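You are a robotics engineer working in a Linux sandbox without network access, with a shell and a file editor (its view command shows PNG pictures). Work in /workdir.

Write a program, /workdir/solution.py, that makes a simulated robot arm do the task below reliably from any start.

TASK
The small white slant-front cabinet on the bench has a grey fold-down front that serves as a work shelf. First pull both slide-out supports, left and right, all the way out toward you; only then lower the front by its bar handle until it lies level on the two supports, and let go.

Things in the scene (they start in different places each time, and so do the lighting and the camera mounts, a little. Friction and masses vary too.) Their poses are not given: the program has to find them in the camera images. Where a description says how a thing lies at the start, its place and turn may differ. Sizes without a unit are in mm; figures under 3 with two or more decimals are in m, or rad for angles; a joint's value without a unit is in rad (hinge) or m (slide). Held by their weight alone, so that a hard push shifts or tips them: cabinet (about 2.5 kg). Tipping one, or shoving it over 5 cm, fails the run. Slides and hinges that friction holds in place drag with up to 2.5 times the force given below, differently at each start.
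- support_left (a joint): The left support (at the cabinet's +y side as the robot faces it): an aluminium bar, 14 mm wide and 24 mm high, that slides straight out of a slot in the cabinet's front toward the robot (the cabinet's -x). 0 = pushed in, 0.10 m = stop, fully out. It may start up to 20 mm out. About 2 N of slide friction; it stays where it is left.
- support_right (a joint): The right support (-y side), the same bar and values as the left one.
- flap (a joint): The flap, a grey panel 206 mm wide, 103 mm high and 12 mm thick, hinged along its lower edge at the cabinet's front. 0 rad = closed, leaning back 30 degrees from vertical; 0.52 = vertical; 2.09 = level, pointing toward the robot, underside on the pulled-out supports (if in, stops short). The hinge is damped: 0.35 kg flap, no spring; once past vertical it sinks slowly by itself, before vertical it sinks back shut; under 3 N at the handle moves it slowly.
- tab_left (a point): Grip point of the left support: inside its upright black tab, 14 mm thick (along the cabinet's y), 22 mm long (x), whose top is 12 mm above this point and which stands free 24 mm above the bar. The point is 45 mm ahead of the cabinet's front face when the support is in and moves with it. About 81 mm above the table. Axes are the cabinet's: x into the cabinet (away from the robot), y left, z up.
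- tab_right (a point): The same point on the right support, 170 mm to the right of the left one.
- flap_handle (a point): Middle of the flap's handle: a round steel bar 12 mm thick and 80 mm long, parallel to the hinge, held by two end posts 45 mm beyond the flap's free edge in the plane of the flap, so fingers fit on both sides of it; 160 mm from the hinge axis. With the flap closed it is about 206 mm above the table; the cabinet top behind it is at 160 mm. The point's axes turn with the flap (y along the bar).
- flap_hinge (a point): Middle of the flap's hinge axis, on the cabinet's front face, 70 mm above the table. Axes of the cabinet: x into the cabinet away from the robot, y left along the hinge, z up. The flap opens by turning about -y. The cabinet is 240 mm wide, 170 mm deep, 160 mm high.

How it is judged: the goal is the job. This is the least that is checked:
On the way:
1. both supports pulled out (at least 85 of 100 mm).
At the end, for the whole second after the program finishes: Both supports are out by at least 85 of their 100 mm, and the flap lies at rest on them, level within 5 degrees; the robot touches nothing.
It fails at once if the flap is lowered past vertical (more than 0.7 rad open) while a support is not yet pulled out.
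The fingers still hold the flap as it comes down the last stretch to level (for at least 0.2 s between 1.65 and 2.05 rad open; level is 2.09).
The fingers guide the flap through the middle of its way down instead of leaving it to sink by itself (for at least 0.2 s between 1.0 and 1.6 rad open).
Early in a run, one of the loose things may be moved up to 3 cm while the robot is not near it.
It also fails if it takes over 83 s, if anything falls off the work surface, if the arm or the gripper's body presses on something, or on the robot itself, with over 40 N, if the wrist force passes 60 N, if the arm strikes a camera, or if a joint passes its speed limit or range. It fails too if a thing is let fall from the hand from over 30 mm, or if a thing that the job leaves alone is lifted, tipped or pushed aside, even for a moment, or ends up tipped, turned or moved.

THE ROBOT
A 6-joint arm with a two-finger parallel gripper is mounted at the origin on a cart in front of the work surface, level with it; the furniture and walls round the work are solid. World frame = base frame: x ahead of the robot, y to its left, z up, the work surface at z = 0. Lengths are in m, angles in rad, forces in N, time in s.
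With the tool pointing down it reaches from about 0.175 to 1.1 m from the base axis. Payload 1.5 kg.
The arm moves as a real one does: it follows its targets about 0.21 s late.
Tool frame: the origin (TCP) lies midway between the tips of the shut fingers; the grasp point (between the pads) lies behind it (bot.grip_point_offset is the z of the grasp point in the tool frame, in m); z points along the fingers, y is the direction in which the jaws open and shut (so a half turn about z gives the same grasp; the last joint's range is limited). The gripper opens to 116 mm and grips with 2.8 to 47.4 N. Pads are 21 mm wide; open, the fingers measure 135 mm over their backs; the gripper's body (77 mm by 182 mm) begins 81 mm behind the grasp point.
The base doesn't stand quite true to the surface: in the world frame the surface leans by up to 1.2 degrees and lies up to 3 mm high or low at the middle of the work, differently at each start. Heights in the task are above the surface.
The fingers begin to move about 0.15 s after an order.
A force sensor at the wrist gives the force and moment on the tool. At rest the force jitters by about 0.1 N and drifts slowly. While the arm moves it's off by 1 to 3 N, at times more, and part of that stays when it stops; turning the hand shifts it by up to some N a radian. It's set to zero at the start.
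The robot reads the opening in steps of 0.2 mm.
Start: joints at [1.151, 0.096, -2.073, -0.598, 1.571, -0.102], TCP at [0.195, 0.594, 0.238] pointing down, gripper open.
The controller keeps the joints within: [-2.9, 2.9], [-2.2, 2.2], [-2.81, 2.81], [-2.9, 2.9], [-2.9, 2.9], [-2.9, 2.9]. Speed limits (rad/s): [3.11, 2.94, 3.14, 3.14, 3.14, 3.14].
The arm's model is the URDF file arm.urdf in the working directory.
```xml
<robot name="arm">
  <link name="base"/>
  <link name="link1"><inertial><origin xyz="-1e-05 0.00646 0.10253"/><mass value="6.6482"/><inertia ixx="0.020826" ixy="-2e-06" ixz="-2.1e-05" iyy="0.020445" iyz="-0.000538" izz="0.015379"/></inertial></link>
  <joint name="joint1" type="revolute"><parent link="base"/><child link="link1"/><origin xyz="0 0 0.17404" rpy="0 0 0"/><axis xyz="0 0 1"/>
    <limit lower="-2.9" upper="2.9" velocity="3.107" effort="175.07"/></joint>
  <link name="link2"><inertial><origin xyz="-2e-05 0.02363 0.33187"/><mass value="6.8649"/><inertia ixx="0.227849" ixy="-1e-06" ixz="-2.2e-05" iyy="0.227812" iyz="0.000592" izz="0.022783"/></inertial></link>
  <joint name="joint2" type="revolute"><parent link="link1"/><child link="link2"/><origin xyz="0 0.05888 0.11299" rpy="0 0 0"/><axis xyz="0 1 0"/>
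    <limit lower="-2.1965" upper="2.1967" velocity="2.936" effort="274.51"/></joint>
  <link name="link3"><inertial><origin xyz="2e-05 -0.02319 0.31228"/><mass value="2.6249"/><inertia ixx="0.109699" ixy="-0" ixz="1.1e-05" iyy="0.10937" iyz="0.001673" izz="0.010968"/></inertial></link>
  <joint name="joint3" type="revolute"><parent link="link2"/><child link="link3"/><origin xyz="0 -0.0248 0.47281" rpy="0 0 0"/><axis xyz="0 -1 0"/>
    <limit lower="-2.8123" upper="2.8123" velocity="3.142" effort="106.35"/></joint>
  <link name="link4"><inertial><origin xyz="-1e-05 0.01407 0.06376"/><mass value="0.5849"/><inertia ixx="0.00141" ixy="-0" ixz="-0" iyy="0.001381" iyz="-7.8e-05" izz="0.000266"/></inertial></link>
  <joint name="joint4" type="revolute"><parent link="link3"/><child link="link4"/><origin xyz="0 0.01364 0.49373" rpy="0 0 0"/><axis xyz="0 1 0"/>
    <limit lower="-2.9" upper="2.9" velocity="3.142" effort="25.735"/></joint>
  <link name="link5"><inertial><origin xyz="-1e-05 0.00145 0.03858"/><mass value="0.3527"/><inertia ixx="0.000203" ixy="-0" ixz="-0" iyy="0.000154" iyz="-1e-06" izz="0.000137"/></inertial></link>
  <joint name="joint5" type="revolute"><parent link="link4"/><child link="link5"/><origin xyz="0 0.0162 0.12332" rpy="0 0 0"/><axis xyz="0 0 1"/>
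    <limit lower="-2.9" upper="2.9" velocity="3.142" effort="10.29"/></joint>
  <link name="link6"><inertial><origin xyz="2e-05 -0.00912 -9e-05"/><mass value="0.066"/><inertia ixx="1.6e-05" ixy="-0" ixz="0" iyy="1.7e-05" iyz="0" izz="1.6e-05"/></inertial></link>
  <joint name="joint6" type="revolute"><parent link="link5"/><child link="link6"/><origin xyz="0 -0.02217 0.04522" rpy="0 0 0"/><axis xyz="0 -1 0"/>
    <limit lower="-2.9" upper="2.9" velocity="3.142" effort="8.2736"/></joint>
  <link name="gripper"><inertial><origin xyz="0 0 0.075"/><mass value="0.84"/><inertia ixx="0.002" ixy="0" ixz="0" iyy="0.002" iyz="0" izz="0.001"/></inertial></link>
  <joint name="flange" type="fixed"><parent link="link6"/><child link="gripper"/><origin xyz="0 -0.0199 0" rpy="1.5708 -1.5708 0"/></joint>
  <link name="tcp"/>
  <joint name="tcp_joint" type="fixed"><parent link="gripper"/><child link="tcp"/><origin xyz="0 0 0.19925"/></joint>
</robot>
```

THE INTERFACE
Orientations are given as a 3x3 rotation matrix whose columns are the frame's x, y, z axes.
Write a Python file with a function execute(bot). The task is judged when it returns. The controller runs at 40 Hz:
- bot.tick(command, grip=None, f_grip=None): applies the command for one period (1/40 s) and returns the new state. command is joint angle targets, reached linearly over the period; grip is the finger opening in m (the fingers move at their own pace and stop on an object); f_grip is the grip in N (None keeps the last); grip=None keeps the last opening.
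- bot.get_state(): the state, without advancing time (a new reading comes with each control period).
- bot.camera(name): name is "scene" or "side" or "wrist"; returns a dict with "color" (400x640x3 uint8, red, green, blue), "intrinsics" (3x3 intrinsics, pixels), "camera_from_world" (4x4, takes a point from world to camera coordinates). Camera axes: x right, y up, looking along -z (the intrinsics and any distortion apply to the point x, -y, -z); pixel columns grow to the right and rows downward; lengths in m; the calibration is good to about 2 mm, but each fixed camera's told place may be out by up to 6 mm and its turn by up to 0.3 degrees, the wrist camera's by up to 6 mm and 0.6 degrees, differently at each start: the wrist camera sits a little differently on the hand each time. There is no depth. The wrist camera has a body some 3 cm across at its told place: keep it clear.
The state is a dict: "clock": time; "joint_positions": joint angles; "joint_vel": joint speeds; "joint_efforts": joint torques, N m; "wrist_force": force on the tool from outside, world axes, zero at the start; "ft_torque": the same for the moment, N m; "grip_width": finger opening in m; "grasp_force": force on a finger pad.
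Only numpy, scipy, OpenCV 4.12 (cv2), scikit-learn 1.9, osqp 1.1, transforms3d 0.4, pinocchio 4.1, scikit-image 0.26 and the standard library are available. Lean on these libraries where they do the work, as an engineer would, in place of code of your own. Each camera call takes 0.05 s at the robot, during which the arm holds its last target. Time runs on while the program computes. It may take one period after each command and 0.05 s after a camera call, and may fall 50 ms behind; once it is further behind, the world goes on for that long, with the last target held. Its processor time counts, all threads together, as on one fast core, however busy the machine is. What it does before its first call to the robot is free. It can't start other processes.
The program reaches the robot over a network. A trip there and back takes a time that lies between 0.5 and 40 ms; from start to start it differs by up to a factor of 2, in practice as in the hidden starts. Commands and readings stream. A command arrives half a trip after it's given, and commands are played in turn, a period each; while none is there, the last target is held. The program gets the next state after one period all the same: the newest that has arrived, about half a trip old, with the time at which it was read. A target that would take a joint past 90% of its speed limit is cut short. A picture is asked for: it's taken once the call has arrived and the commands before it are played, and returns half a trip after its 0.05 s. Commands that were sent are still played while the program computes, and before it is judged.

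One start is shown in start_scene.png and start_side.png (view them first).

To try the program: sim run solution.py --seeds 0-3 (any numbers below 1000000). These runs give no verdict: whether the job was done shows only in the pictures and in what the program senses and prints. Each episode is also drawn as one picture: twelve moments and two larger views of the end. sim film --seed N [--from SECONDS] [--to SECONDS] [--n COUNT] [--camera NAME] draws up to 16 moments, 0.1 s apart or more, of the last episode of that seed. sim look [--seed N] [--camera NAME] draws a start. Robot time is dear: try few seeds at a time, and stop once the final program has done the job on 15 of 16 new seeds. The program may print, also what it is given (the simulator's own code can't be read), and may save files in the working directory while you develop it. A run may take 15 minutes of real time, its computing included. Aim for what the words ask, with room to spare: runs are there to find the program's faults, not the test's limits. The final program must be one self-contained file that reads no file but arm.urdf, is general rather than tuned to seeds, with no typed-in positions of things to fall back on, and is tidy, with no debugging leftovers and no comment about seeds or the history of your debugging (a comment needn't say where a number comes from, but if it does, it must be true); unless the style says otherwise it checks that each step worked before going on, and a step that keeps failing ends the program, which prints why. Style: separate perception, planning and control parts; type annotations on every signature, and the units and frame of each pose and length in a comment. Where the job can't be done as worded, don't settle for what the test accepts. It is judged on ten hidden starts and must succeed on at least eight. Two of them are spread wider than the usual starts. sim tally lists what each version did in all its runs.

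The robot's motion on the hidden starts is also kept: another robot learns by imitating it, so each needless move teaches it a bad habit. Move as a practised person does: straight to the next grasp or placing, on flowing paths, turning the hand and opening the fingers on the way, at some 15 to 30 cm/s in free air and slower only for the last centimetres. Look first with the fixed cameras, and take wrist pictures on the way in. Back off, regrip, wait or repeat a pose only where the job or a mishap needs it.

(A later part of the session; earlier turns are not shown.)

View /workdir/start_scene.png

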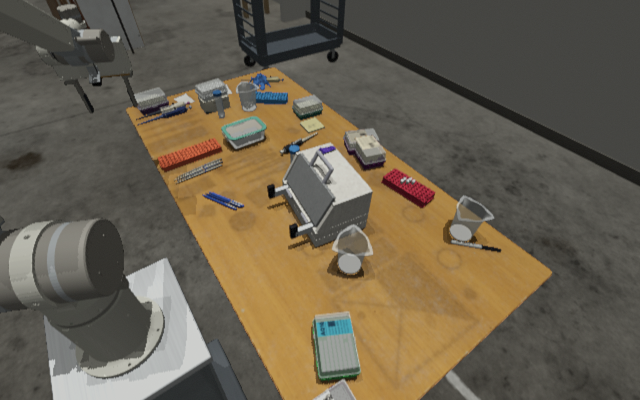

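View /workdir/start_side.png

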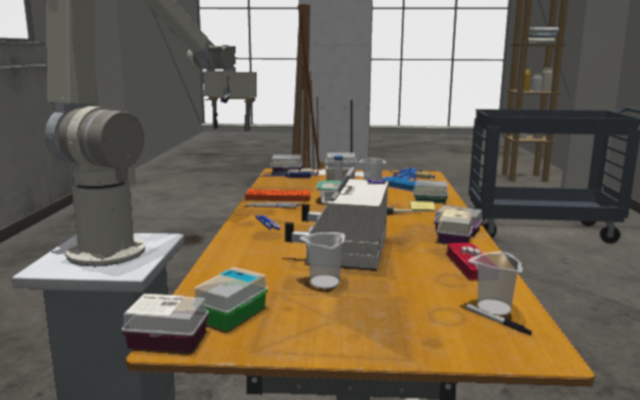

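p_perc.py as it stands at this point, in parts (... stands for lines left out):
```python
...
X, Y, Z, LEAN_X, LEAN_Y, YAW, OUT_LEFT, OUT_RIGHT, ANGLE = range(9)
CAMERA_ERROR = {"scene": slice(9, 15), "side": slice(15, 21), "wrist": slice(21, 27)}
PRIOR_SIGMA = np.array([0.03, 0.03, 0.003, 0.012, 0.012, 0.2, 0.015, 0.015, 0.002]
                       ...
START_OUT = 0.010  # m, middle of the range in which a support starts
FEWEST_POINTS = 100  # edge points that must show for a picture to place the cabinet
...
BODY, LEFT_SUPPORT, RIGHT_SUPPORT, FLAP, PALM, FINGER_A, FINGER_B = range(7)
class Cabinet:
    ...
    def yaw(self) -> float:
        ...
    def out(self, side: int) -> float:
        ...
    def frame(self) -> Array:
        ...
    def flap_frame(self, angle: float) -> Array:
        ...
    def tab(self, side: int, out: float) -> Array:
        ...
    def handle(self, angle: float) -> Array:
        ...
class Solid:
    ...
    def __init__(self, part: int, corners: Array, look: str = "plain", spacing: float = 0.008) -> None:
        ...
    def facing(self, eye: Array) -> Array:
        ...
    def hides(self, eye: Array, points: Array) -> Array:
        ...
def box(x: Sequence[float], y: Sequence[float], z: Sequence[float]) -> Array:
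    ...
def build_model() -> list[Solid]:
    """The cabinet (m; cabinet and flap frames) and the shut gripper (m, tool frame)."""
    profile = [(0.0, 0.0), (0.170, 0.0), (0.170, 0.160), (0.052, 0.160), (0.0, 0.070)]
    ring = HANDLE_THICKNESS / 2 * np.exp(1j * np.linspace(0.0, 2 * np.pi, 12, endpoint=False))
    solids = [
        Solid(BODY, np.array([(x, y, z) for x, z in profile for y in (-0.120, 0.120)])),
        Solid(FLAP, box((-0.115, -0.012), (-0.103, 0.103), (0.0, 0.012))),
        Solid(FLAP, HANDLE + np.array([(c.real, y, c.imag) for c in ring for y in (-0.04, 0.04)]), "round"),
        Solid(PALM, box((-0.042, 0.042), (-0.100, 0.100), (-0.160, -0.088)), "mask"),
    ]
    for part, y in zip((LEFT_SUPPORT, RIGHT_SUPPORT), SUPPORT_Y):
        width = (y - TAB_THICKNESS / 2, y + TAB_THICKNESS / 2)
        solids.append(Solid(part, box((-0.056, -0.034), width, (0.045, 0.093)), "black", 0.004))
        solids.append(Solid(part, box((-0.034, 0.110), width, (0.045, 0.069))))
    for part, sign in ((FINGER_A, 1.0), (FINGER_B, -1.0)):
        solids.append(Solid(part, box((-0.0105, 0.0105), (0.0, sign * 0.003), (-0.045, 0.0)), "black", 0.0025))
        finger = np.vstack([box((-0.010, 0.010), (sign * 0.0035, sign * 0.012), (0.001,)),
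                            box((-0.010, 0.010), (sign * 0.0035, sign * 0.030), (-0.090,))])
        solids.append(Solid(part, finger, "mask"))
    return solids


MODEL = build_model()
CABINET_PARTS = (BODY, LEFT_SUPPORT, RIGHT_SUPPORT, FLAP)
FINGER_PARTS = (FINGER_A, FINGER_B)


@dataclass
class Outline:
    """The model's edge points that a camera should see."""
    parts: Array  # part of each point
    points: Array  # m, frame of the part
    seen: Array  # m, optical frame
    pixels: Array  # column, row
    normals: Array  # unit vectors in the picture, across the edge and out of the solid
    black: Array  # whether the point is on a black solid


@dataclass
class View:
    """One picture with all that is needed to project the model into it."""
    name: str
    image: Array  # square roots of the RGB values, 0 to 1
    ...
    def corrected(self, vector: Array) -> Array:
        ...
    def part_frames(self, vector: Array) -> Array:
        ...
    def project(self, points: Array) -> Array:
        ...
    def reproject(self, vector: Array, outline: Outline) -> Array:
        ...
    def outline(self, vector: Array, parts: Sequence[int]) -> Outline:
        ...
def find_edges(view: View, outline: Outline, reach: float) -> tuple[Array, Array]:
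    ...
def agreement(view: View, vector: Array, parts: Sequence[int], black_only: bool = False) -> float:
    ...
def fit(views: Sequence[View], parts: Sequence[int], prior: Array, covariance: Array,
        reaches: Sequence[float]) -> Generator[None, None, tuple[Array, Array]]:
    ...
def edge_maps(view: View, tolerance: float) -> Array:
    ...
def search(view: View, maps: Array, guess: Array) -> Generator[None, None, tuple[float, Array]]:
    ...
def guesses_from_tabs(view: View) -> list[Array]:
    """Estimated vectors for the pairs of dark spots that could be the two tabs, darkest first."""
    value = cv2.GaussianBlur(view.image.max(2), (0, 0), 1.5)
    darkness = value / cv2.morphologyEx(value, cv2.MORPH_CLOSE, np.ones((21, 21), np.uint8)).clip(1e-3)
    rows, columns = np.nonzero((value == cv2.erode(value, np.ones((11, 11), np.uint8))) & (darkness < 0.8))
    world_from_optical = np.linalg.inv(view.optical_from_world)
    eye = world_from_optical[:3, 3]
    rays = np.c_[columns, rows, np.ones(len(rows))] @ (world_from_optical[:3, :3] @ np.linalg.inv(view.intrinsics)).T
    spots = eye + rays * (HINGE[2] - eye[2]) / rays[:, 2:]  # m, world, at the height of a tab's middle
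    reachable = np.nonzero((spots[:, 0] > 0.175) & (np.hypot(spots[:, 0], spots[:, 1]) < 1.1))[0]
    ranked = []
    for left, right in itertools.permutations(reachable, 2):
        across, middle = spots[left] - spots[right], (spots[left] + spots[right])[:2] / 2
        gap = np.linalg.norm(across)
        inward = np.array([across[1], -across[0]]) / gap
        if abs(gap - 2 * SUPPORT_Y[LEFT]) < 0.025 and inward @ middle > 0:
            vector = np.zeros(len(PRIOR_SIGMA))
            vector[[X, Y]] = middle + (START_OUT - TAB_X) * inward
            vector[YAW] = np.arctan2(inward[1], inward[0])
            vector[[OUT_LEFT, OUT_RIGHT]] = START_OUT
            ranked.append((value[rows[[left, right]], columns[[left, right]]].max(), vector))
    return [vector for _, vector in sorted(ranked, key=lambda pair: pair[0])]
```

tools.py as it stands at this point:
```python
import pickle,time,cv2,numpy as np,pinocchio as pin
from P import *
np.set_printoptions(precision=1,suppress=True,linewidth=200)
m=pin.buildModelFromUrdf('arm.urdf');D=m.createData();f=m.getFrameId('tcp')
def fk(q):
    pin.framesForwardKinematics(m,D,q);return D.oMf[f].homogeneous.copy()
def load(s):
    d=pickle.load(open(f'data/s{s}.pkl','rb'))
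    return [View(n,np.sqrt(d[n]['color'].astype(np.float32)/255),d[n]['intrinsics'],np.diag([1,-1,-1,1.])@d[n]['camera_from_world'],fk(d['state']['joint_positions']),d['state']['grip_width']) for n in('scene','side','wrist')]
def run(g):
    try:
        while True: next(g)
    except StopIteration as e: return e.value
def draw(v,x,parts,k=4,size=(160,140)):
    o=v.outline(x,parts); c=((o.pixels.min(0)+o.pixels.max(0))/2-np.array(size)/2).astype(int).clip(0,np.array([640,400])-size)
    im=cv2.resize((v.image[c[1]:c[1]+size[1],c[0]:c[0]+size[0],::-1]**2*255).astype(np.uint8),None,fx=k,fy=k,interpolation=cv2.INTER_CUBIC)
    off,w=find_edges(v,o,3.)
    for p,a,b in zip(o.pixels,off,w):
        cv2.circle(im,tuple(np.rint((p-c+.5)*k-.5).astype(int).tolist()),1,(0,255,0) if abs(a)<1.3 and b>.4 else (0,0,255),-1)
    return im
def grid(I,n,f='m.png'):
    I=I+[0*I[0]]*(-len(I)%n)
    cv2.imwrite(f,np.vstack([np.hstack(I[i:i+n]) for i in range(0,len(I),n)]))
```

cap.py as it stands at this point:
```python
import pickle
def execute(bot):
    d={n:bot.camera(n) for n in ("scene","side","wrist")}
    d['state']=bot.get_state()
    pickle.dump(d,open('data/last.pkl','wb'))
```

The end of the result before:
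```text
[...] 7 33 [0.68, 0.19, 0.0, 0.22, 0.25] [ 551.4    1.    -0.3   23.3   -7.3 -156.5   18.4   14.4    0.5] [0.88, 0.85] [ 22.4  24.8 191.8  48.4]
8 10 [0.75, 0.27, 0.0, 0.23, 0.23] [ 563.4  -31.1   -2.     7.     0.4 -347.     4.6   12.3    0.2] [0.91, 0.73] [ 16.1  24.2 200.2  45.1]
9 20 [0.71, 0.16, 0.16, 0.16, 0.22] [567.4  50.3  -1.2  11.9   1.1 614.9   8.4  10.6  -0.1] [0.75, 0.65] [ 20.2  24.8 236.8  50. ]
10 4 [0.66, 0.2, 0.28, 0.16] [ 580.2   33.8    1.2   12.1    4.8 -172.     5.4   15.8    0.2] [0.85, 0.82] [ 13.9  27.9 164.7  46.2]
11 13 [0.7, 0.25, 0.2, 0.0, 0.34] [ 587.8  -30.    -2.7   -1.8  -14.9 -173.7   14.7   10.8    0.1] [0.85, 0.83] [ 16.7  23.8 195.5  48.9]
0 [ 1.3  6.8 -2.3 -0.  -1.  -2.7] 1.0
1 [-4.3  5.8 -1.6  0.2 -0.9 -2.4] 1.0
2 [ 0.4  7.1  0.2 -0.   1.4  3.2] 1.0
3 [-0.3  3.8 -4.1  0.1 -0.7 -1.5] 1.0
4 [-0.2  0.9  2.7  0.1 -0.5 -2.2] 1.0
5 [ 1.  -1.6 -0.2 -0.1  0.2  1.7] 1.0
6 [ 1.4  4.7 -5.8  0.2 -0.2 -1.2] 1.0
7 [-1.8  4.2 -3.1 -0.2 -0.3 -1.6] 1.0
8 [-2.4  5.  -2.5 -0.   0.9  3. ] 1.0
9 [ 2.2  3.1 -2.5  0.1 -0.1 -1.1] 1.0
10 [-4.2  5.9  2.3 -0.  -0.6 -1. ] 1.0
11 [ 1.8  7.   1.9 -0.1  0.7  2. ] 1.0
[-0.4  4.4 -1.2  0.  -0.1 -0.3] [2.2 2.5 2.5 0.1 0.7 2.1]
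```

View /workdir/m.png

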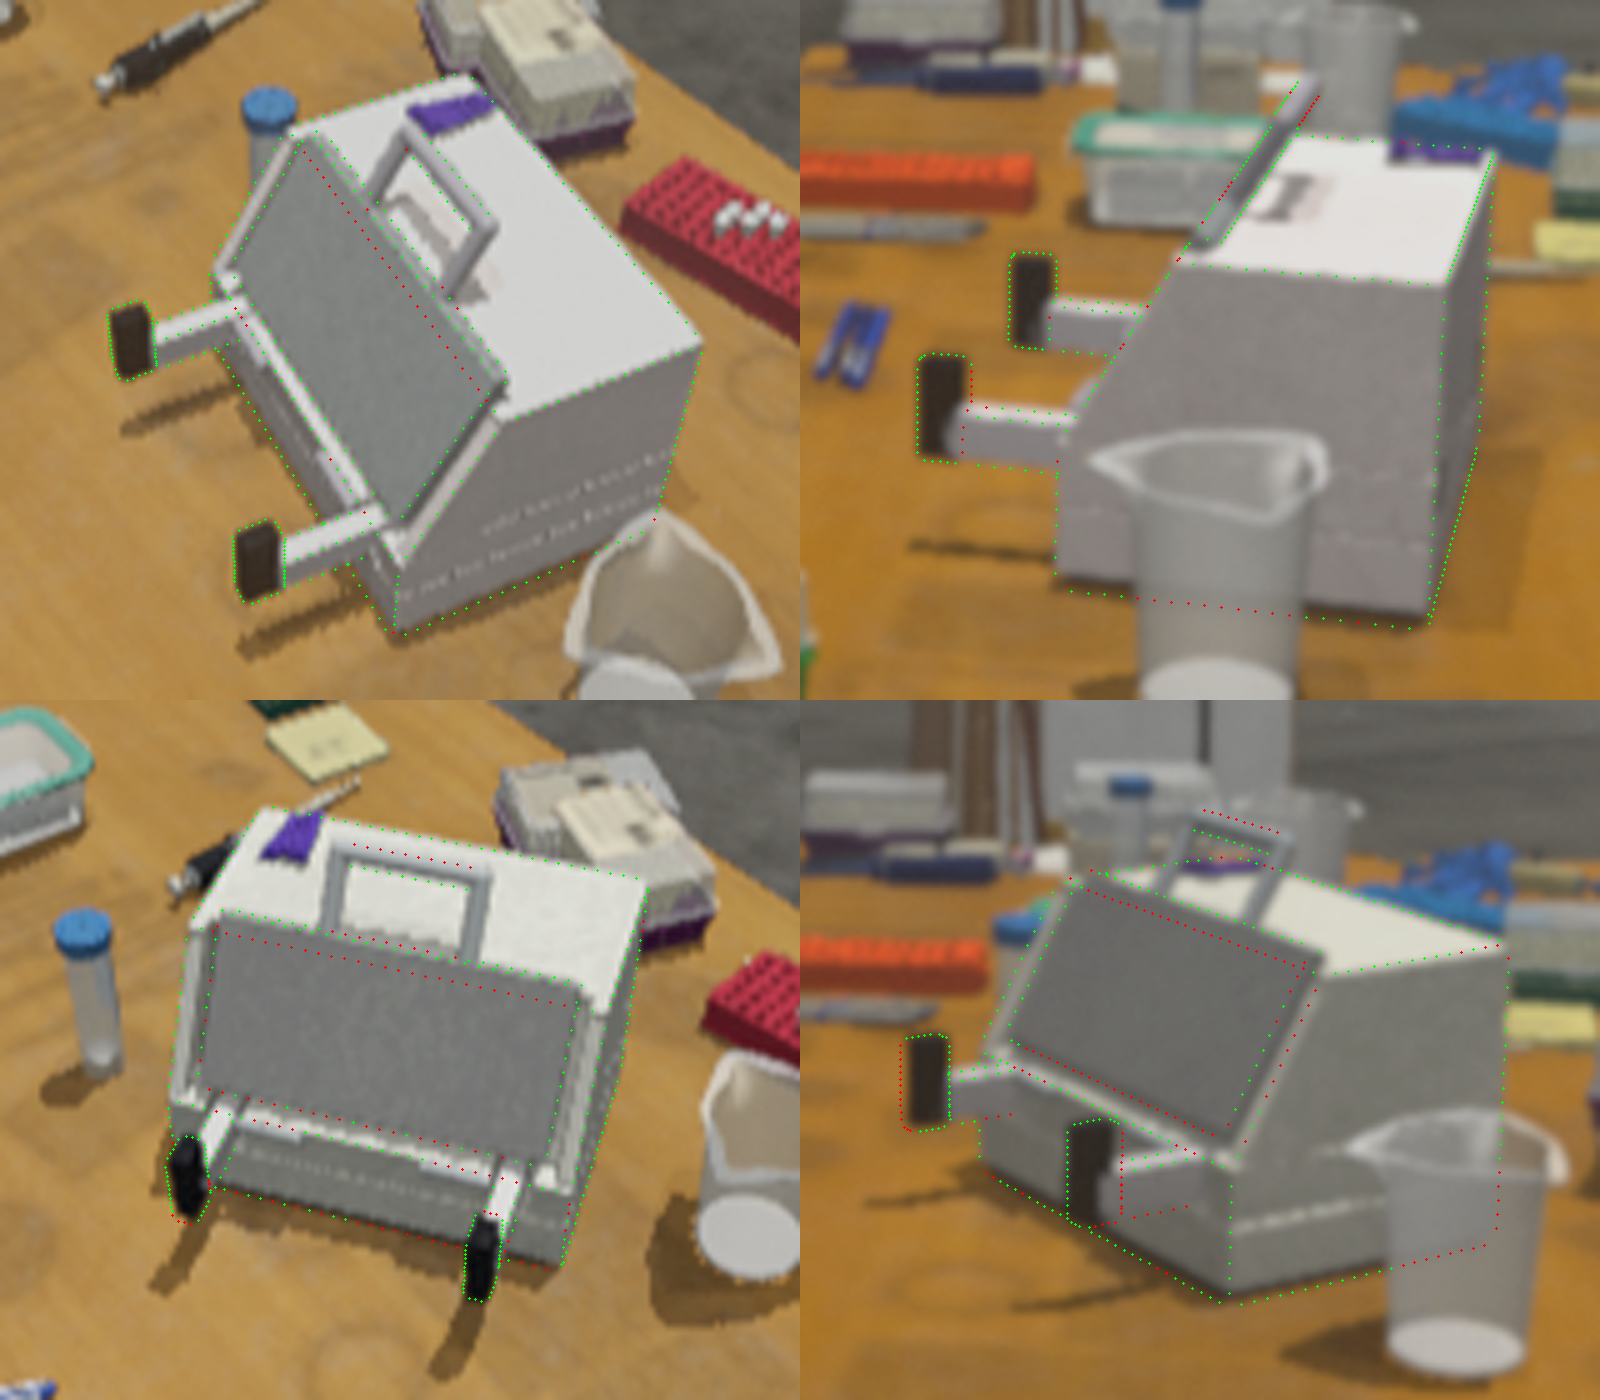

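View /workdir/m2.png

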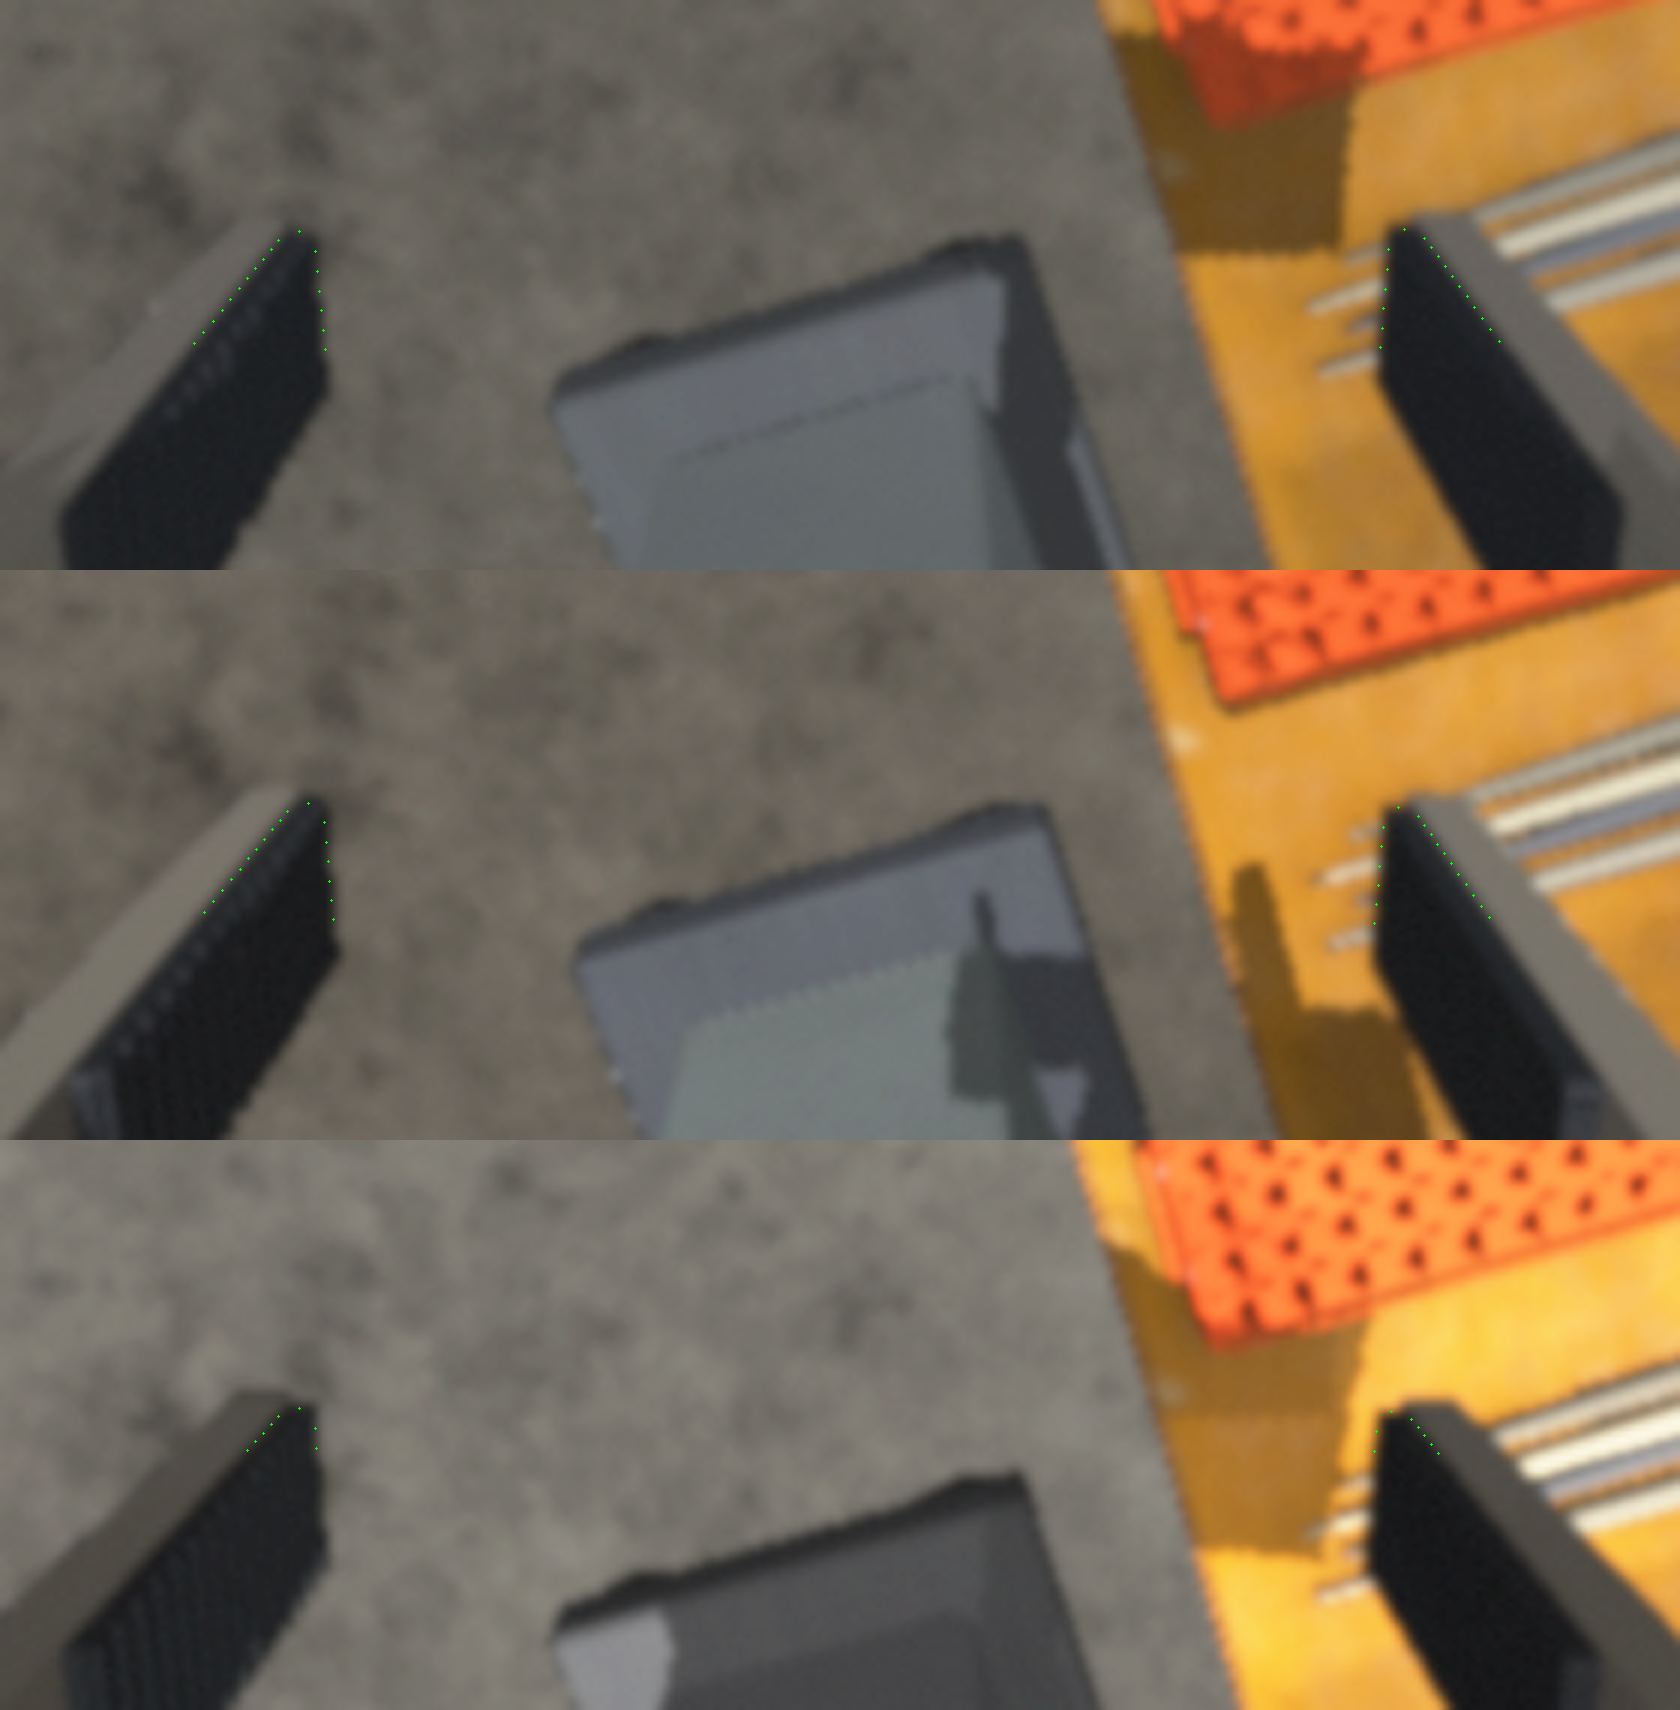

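```bash
cd /workdir; python - <<'E'
s=open('p_perc.py').read()
s=s.replace("box((-0.042, 0.042), (-0.100, 0.100), (-0.160, -0.088))","box((-0.040, 0.040), (-0.100, 0.100), (-0.137, -0.088))")
s=s.replace("square roots of the RGB values, 0 to 1","RGB, 0 to 1").replace("darkness < 0.8","darkness < 0.65")
open('p_perc.py','w').write(s)
s=open('tools.py').read()
s=s.replace("np.sqrt(d[n]","(d[n]").replace("**2*255","*255")
open('tools.py','w').write(s)
E
cat p_head.py p_perc.py > P.py
cat > p_exp.py <<'E'
import pickle
m=pin.buildModelFromUrdf('arm.urdf');D=m.createData();f=m.getFrameId('tcp')
def fk(q):
    pin.framesForwardKinematics(m,D,q);return D.oMf[f].homogeneous.copy()
def ik(p,q):
    T=transform(p[:3],(0,0,p[3]))@np.diag([1,-1,-1,1.])
    for _ in range(4):
        F=fk(q);e=np.r_[T[:3,3]-F[:3,3],pin.log3(T[:3,:3]@F[:3,:3].T)]
        q=q+np.linalg.solve(pin.computeFrameJacobian(m,D,q,f,pin.LOCAL_WORLD_ALIGNED),e)
    return q
def run(g):
    try:
        while True: next(g)
    except StopIteration as e: return e.value
def execute(bot):
    pics=[];log=[]
    def pic(n,tag):
        s0=bot.get_state();d=bot.camera(n);s=bot.get_state();pics.append((n,tag,d,s0,s))
        return View(n,d['color'].astype(np.float32)/255,d['intrinsics'],np.diag([1,-1,-1,1.])@d['camera_from_world'],fk(s['joint_positions']),s['grip_width'])
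    V=[pic(n,'start') for n in('scene','side','wrist')]
    x=run(search(V[0],edge_maps(V[0],4.),guesses_from_tabs(V[0])[0]))[1]
    x,C=run(fit(V[:2],CABINET_PARTS,x,np.diag(PRIOR_SIGMA**2),(6,5,4,3,2,2)));c=Cabinet(x);print(x[:9])
    q=bot.get_state()['joint_positions'];T=fk(q);p=np.r_[T[:3,3],np.arctan2(T[1,0],T[0,0])]
    for g,h,T,w in [((-.06,.085,.21),0,3,.05),((-.045,.085,.125),0,1,.05),((-.045,-.085,.125),0,1.5,.05),((-.06,0,.26),.7,1.5,.05),((.085,0,.25),1.57,1.5,.05),((.0,0,.26),-1.57,3,.05)]:
        g=np.r_[apply(c.frame(),np.array(g)),c.yaw+h];n=int(T*40)
        for i in range(1,n+25):
            u=min(i/n,1);t=p+(g-p)*u**3*(10-15*u+6*u*u);q=ik(t,q);log.append((t,q,bot.tick(q,grip=w)))
            if i==int(n*.75):pic('wrist','move')
        pic('wrist','still');p=g
    pic('scene','end');pic('side','end')
    pickle.dump((pics,log,x),open('data/last.pkl','wb'))
E
cat P.py p_exp.py > exp.py; for s in 2 5; do sim run exp.py --seeds $s; mv data/last.pkl data/e$s.pkl; done
cat > t4.py <<'E'
from tools import *
pics,log,x=pickle.load(open('data/e2.pkl','rb'))
mount=pics[2][2]['camera_from_world']@fk(pics[2][4]['joint_positions'])
for n,tag,d,s0,s in pics[2:-2]:
    T=np.linalg.inv(d['camera_from_world'])@mount
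    print(tag,s0['clock'],s['clock'],1e3*(T-fk(s0['joint_positions']))[:3,3],1e3*(T-fk(s['joint_positions']))[:3,3],s['grip_width'])
for t,q,s in log[70:215:2]:print(s['clock'],t[:3]*1e3,1e3*fk(s['joint_positions'])[:3,3],s['wrist_force'],s['joint_vel'][0].round(3))
print([(s['clock'],round(s['grip_width'],4)) for t,q,s in log[:50:3]])
grid([p[2]['color'][:,:,::-1] for p in pics[3:-2]],3)
E
python t4.py
```

View /workdir/m.png

```text
seed 2: ran (17.7 s, 0.17 s of it while the program computed)
  peaks (forces smoothed over 0.04 s; joint_speed as a share of its limit): {'wrist_N': 0.88, 'joint_speed': 0.61}
  printed:
    [ 5.60338218e-01 -3.11175972e-02 -2.32442205e-03  2.21692176e-02
     -1.24993859e-02  1.46303952e-01  2.11448291e-02  1.49016411e-02
      1.24018868e-04]
seed 2 drawn, picture: /workdir/pics/film_13_2.png
1 run
seed 5: ran (17.66 s, 0.13 s of it while the program computed)
  peaks (forces smoothed over 0.04 s; joint_speed as a share of its limit): {'wrist_N': 0.73, 'joint_speed': 0.63}
  printed:
    [ 5.20940929e-01  1.09219802e-01 -9.60074583e-05  1.76955353e-02
     -4.90864342e-03 -3.71930553e-01  9.17824261e-03  1.00104200e-02
      4.47537755e-04]
seed 5 drawn, picture: /workdir/pics/film_14_5.png
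1 run
start 0.125 0.1917 [-0.  0.  0.] [ 0. -0.  0.] 0.116025
move 2.6083 2.675 [ 1.6 -4.4 -0.8] [-5.  12.7  2.1] 0.049946000000000004
still 4.025 4.0917 [ 0. -0.  0.] [-0.  0.  0.] 0.049946000000000004
move 4.8417 4.9083 [ 0.4 -0.  -2.5] [-1.2  0.1  7.3] 0.049946000000000004
still 5.7583 5.825 [-0.  0. -0.] [ 0.  -0.   0.1] 0.049946000000000004
move 6.95 7.0167 [ 0.5 -3.1 -0. ] [-1.4  8.8  0.1] 0.049946000000000004
still 7.9917 8.0583 [-0. -0. -0.] [0. 0. 0.] 0.049946000000000004
move 9.1833 9.25 [-0.5  1.4  2.5] [ 1.3 -4.1 -7.3] 0.049946000000000004
still 10.225 10.2917 [0. 0. 0.] [-0.  -0.  -0.1] 0.049946000000000004
move 11.4167 11.4833 [ 2.6  0.4 -0.1] [-7.5 -1.1  0.4] 0.049946000000000004
still 12.4583 12.525 [ 0.  0. -0.] [-0. -0.  0.] 0.049946000000000004
move 14.775 14.8417 [-0.7 -0.1  0.1] [ 1.9  0.3 -0.2] 0.049946000000000004
still 16.1917 16.2583 [-0.  0. -0.] [ 0.1 -0.   0. ] 0.049946000000000004
2.1333 [389.4 223.4 218.1] [354.3 297.4 224.1] [-0.5  0.5 -0.8] -0.84
2.1833 [397.8 207.4 217.3] [363.1 280.2 223.1] [ 0.7  3.2 -0.6] -0.843
2.2333 [405.9 191.9 216.4] [371.8 263.3 222.1] [-1.3  0.5 -0.8] -0.839
2.2833 [413.8 177.  215.7] [380.3 246.5 221. ] [ 1.9 -1.2 -0.5] -0.829
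2.3333 [421.3 162.7 214.9] [388.5 230.  219.9] [ 0.3  0.3 -1.3] -0.812
2.3833 [428.5 149.  214.2] [396.3 213.9 218.7] [-2.9 -1.2 -0.5] -0.79
2.4333 [435.3 136.1 213.5] [403.8 198.2 218.1] [-1.8 -0.5  0.3] -0.762
2.4833 [441.7 123.9 212.8] [411.2 183.1 218. ] [-1.2 -1.2  0.7] -0.728
2.5333 [447.7 112.4 212.2] [418.2 168.5 217.3] [-0.6 -1.1  1.3] -0.691
2.5833 [453.2 101.9 211.7] [424.1 154.5 215.6] [-0.8 -0.   0.9] -0.653
2.7 [458.4  92.1 211.2] [436.  124.7 210.7] [-1.5 -1.7 -0.9] -0.534
2.75 [463.   83.3 210.7] [440.9 114.4 209.8] [-0.8 -0.4 -1.8] -0.418
2.8 [467.2  75.3 210.3] [445.  106.3 209.4] [-1.6 -1.2 -2. ] -0.345
2.85 [470.9  68.2 209.9] [448.8  99.1 209.2] [-1.9  0.1 -0.2] -0.327
2.9 [474.2  62.  209.6] [452.6  91.9 209. ] [-2.2  0.8 -0.5] -0.327
2.95 [477.   56.7 209.3] [456.5  84.6 208.7] [-1.2 -1.1  0.3] -0.321
3.0 [479.3  52.2 209. ] [460.2  77.5 208.4] [-0.5 -1.3  0.3] -0.306
3.05 [481.3  48.5 208.9] [463.8  70.8 208.1] [-1.  -2.3  0.2] -0.279
3.1 [482.8  45.5 208.7] [467.5  64.7 208. ] [-0.7 -0.4 -0.6] -0.246
3.15 [484.   43.3 208.6] [471.3  59.3 208.1] [-0.4 -1.4  0.7] -0.209
3.2 [484.9  41.6 208.5] [474.9  54.7 208.3] [-1.5 -1.5  0.4] -0.175
3.25 [485.4  40.6 208.4] [477.9  50.9 208.4] [-1.4 -1.1  0.1] -0.143
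3.3 [485.8  39.9 208.4] [480.2  47.8 208.5] [-0.6 -1.9  0.3] -0.113
3.35 [485.9  39.6 208.4] [481.9  45.3 208.4] [-0.3 -1.5  0.6] -0.087
3.4 [486.   39.6 208.4] [483.1  43.5 208.3] [-0.8 -0.9  0.2] -0.061
3.45 [486.   39.6 208.4] [484.   42.2 208.2] [-1.2 -0.5  0.1] -0.043
3.5 [486.   39.6 208.4] [484.5  41.3 208.2] [-1.1 -0.8  0.2] -0.028
3.55 [486.   39.6 208.4] [484.9  40.8 208.2] [-0.8 -0.8  0.1] -0.016
3.6 [486.   39.6 208.4] [485.2  40.5 208.2] [-1.1 -0.9  0.3] -0.01
3.65 [486.   39.6 208.4] [485.4  40.3 208.3] [-1.  -1.   0.1] -0.007
3.7 [486.   39.6 208.4] [485.5  40.2 208.3] [-1.1 -1.   0.2] -0.005
3.75 [486.   39.6 208.4] [485.6  40.1 208.4] [-1.2 -0.7  0.3] -0.003
3.8 [486.   39.6 208.4] [485.7  40.  208.4] [-1.1 -0.7  0.4] -0.003
3.85 [486.   39.6 208.4] [485.8  39.9 208.4] [-1.2 -0.7  0.4] -0.002
3.9 [486.   39.6 208.4] [485.8  39.9 208.4] [-1.1 -0.7  0.3] -0.003
3.95 [486.   39.6 208.4] [485.9  39.8 208.4] [-1.  -0.7  0.3] -0.003
4.0 [486.   39.6 208.4] [485.9  39.7 208.4] [-1.  -0.6  0.2] -0.003
4.1167 [486.   39.6 208.4] [485.9  39.6 208.4] [-1.1 -0.8  0.3] -0.002
4.1667 [486.   39.6 208.1] [485.9  39.6 208.4] [-1.3 -0.8  0.2] -0.0
4.2167 [486.2  39.6 207. ] [485.9  39.6 208.4] [-1.  -0.7  0.2] -0.001
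4.2667 [486.6  39.7 204.9] [486.   39.6 208.4] [-0.9 -0.7  0.3] -0.0
4.3167 [487.2  39.9 201.7] [486.2  39.6 208.3] [-1.  -0.7  0.4] 0.0
4.3667 [488.1  40.1 197.2] [486.7  39.6 208. ] [-1.5 -0.6  0.3] 0.0
4.4167 [489.1  40.4 191.6] [487.5  39.5 207.3] [-1.7 -1.   0.2] -0.0
4.4667 [490.3  40.7 185.1] [488.8  39.5 205.9] [-1.7  0.1  0.7] -0.001
4.5167 [491.7  41.  177.8] [490.6  39.4 203.9] [-2.2 -0.4  1.5] 0.0
4.5667 [493.2  41.4 170. ] [492.7  39.3 200.9] [-0.1 -0.2  0.7] 0.0
4.6167 [494.7  41.8 162. ] [494.5  39.2 196.2] [-0.9 -1.6  2. ] -0.001
4.6667 [496.1  42.2 154.3] [495.6  39.1 189.9] [-0.6 -0.5  1.8] 0.0
4.7167 [497.5  42.5 147. ] [496.6  39.1 182.7] [-0.4 -1.5  1.8] -0.0
4.7667 [498.7  42.8 140.4] [497.7  39.  175.2] [-0.1 -0.3  0.4] -0.001
4.8167 [499.8  43.1 134.8] [498.9  38.9 167.5] [-0.1  0.6 -0.2] -0.0
4.9333 [500.6  43.3 130.3] [501.6  38.8 150.4] [-1.7 -0.8 -0.8] -0.001
4.9833 [501.2  43.5 127.1] [502.2  38.9 144.2] [-1.2 -1.5 -2.4] 0.009
5.0333 [501.6  43.6 125. ] [502.5  39.3 139.5] [-1.6 -0.8 -1.2] 0.021
5.0833 [501.8  43.6 124. ] [502.8  39.9 135.8] [-0.7 -0.8 -1.2] 0.028
5.1333 [501.9  43.6 123.7] [502.9  40.6 132.7] [-1.3 -1.4 -0.4] 0.03
5.1833 [501.9  43.6 123.6] [502.8  41.3 130.1] [-1.  -1.2 -0.7] 0.028
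5.2333 [501.9  43.6 123.6] [502.6  42.  127.9] [-0.9 -0.6 -0.5] 0.023
5.2833 [501.9  43.6 123.6] [502.4  42.5 126.4] [-1.  -0.7 -0.1] 0.018
5.3333 [501.9  43.6 123.6] [502.3  42.9 125.5] [-1.1 -0.7 -0.4] 0.013
5.3833 [501.9  43.6 123.6] [502.3  43.2 125. ] [-1.3 -0.5 -0.2] 0.009
5.4333 [501.9  43.6 123.6] [502.3  43.4 124.8] [-1.3 -0.5  0.3] 0.006
5.4833 [501.9  43.6 123.6] [502.4  43.5 124.7] [-1.3 -0.5  0.1] 0.004
5.5333 [501.9  43.6 123.6] [502.3  43.6 124.6] [-1.4 -0.7  0.3] 0.002
5.5833 [501.9  43.6 123.6] [502.3  43.6 124.5] [-1.5 -0.5  0.4] 0.001
5.6333 [501.9  43.6 123.6] [502.2  43.6 124.3] [-1.3 -0.7  0.3] -0.0
5.6833 [501.9  43.6 123.6] [502.2  43.6 124.2] [-1.  -0.9  0.1] -0.0
5.7333 [501.9  43.6 123.6] [502.1  43.6 124.1] [-1.  -0.9  0.3] -0.001
5.85 [501.9  43.6 123.6] [502.   43.7 123.9] [-1.2 -1.   0.3] -0.0
5.9 [501.9  43.4 123.6] [501.9  43.7 123.8] [-1.2 -0.9  0.3] 0.001
5.95 [502.   42.8 123.6] [501.9  43.7 123.8] [-1.3 -0.8  0.3] -0.0
6.0 [502.2  41.4 123.6] [501.9  43.7 123.7] [-1.1 -0.8  0.3] 0.001
[(0.3833, 0.116), (0.4583, 0.116), (0.5333, 0.1158), (0.6083, 0.1098), (0.6833, 0.1008), (0.7583, 0.0911), (0.8333, 0.0813), (0.9083, 0.0716), (0.9833, 0.0617), (1.0583, 0.053), (1.1333, 0.0506), (1.2083, 0.0502), (1.2833, 0.0499), (1.3583, 0.0499), (1.4333, 0.0499), (1.5083, 0.0499), (1.5833, 0.0499)]
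```

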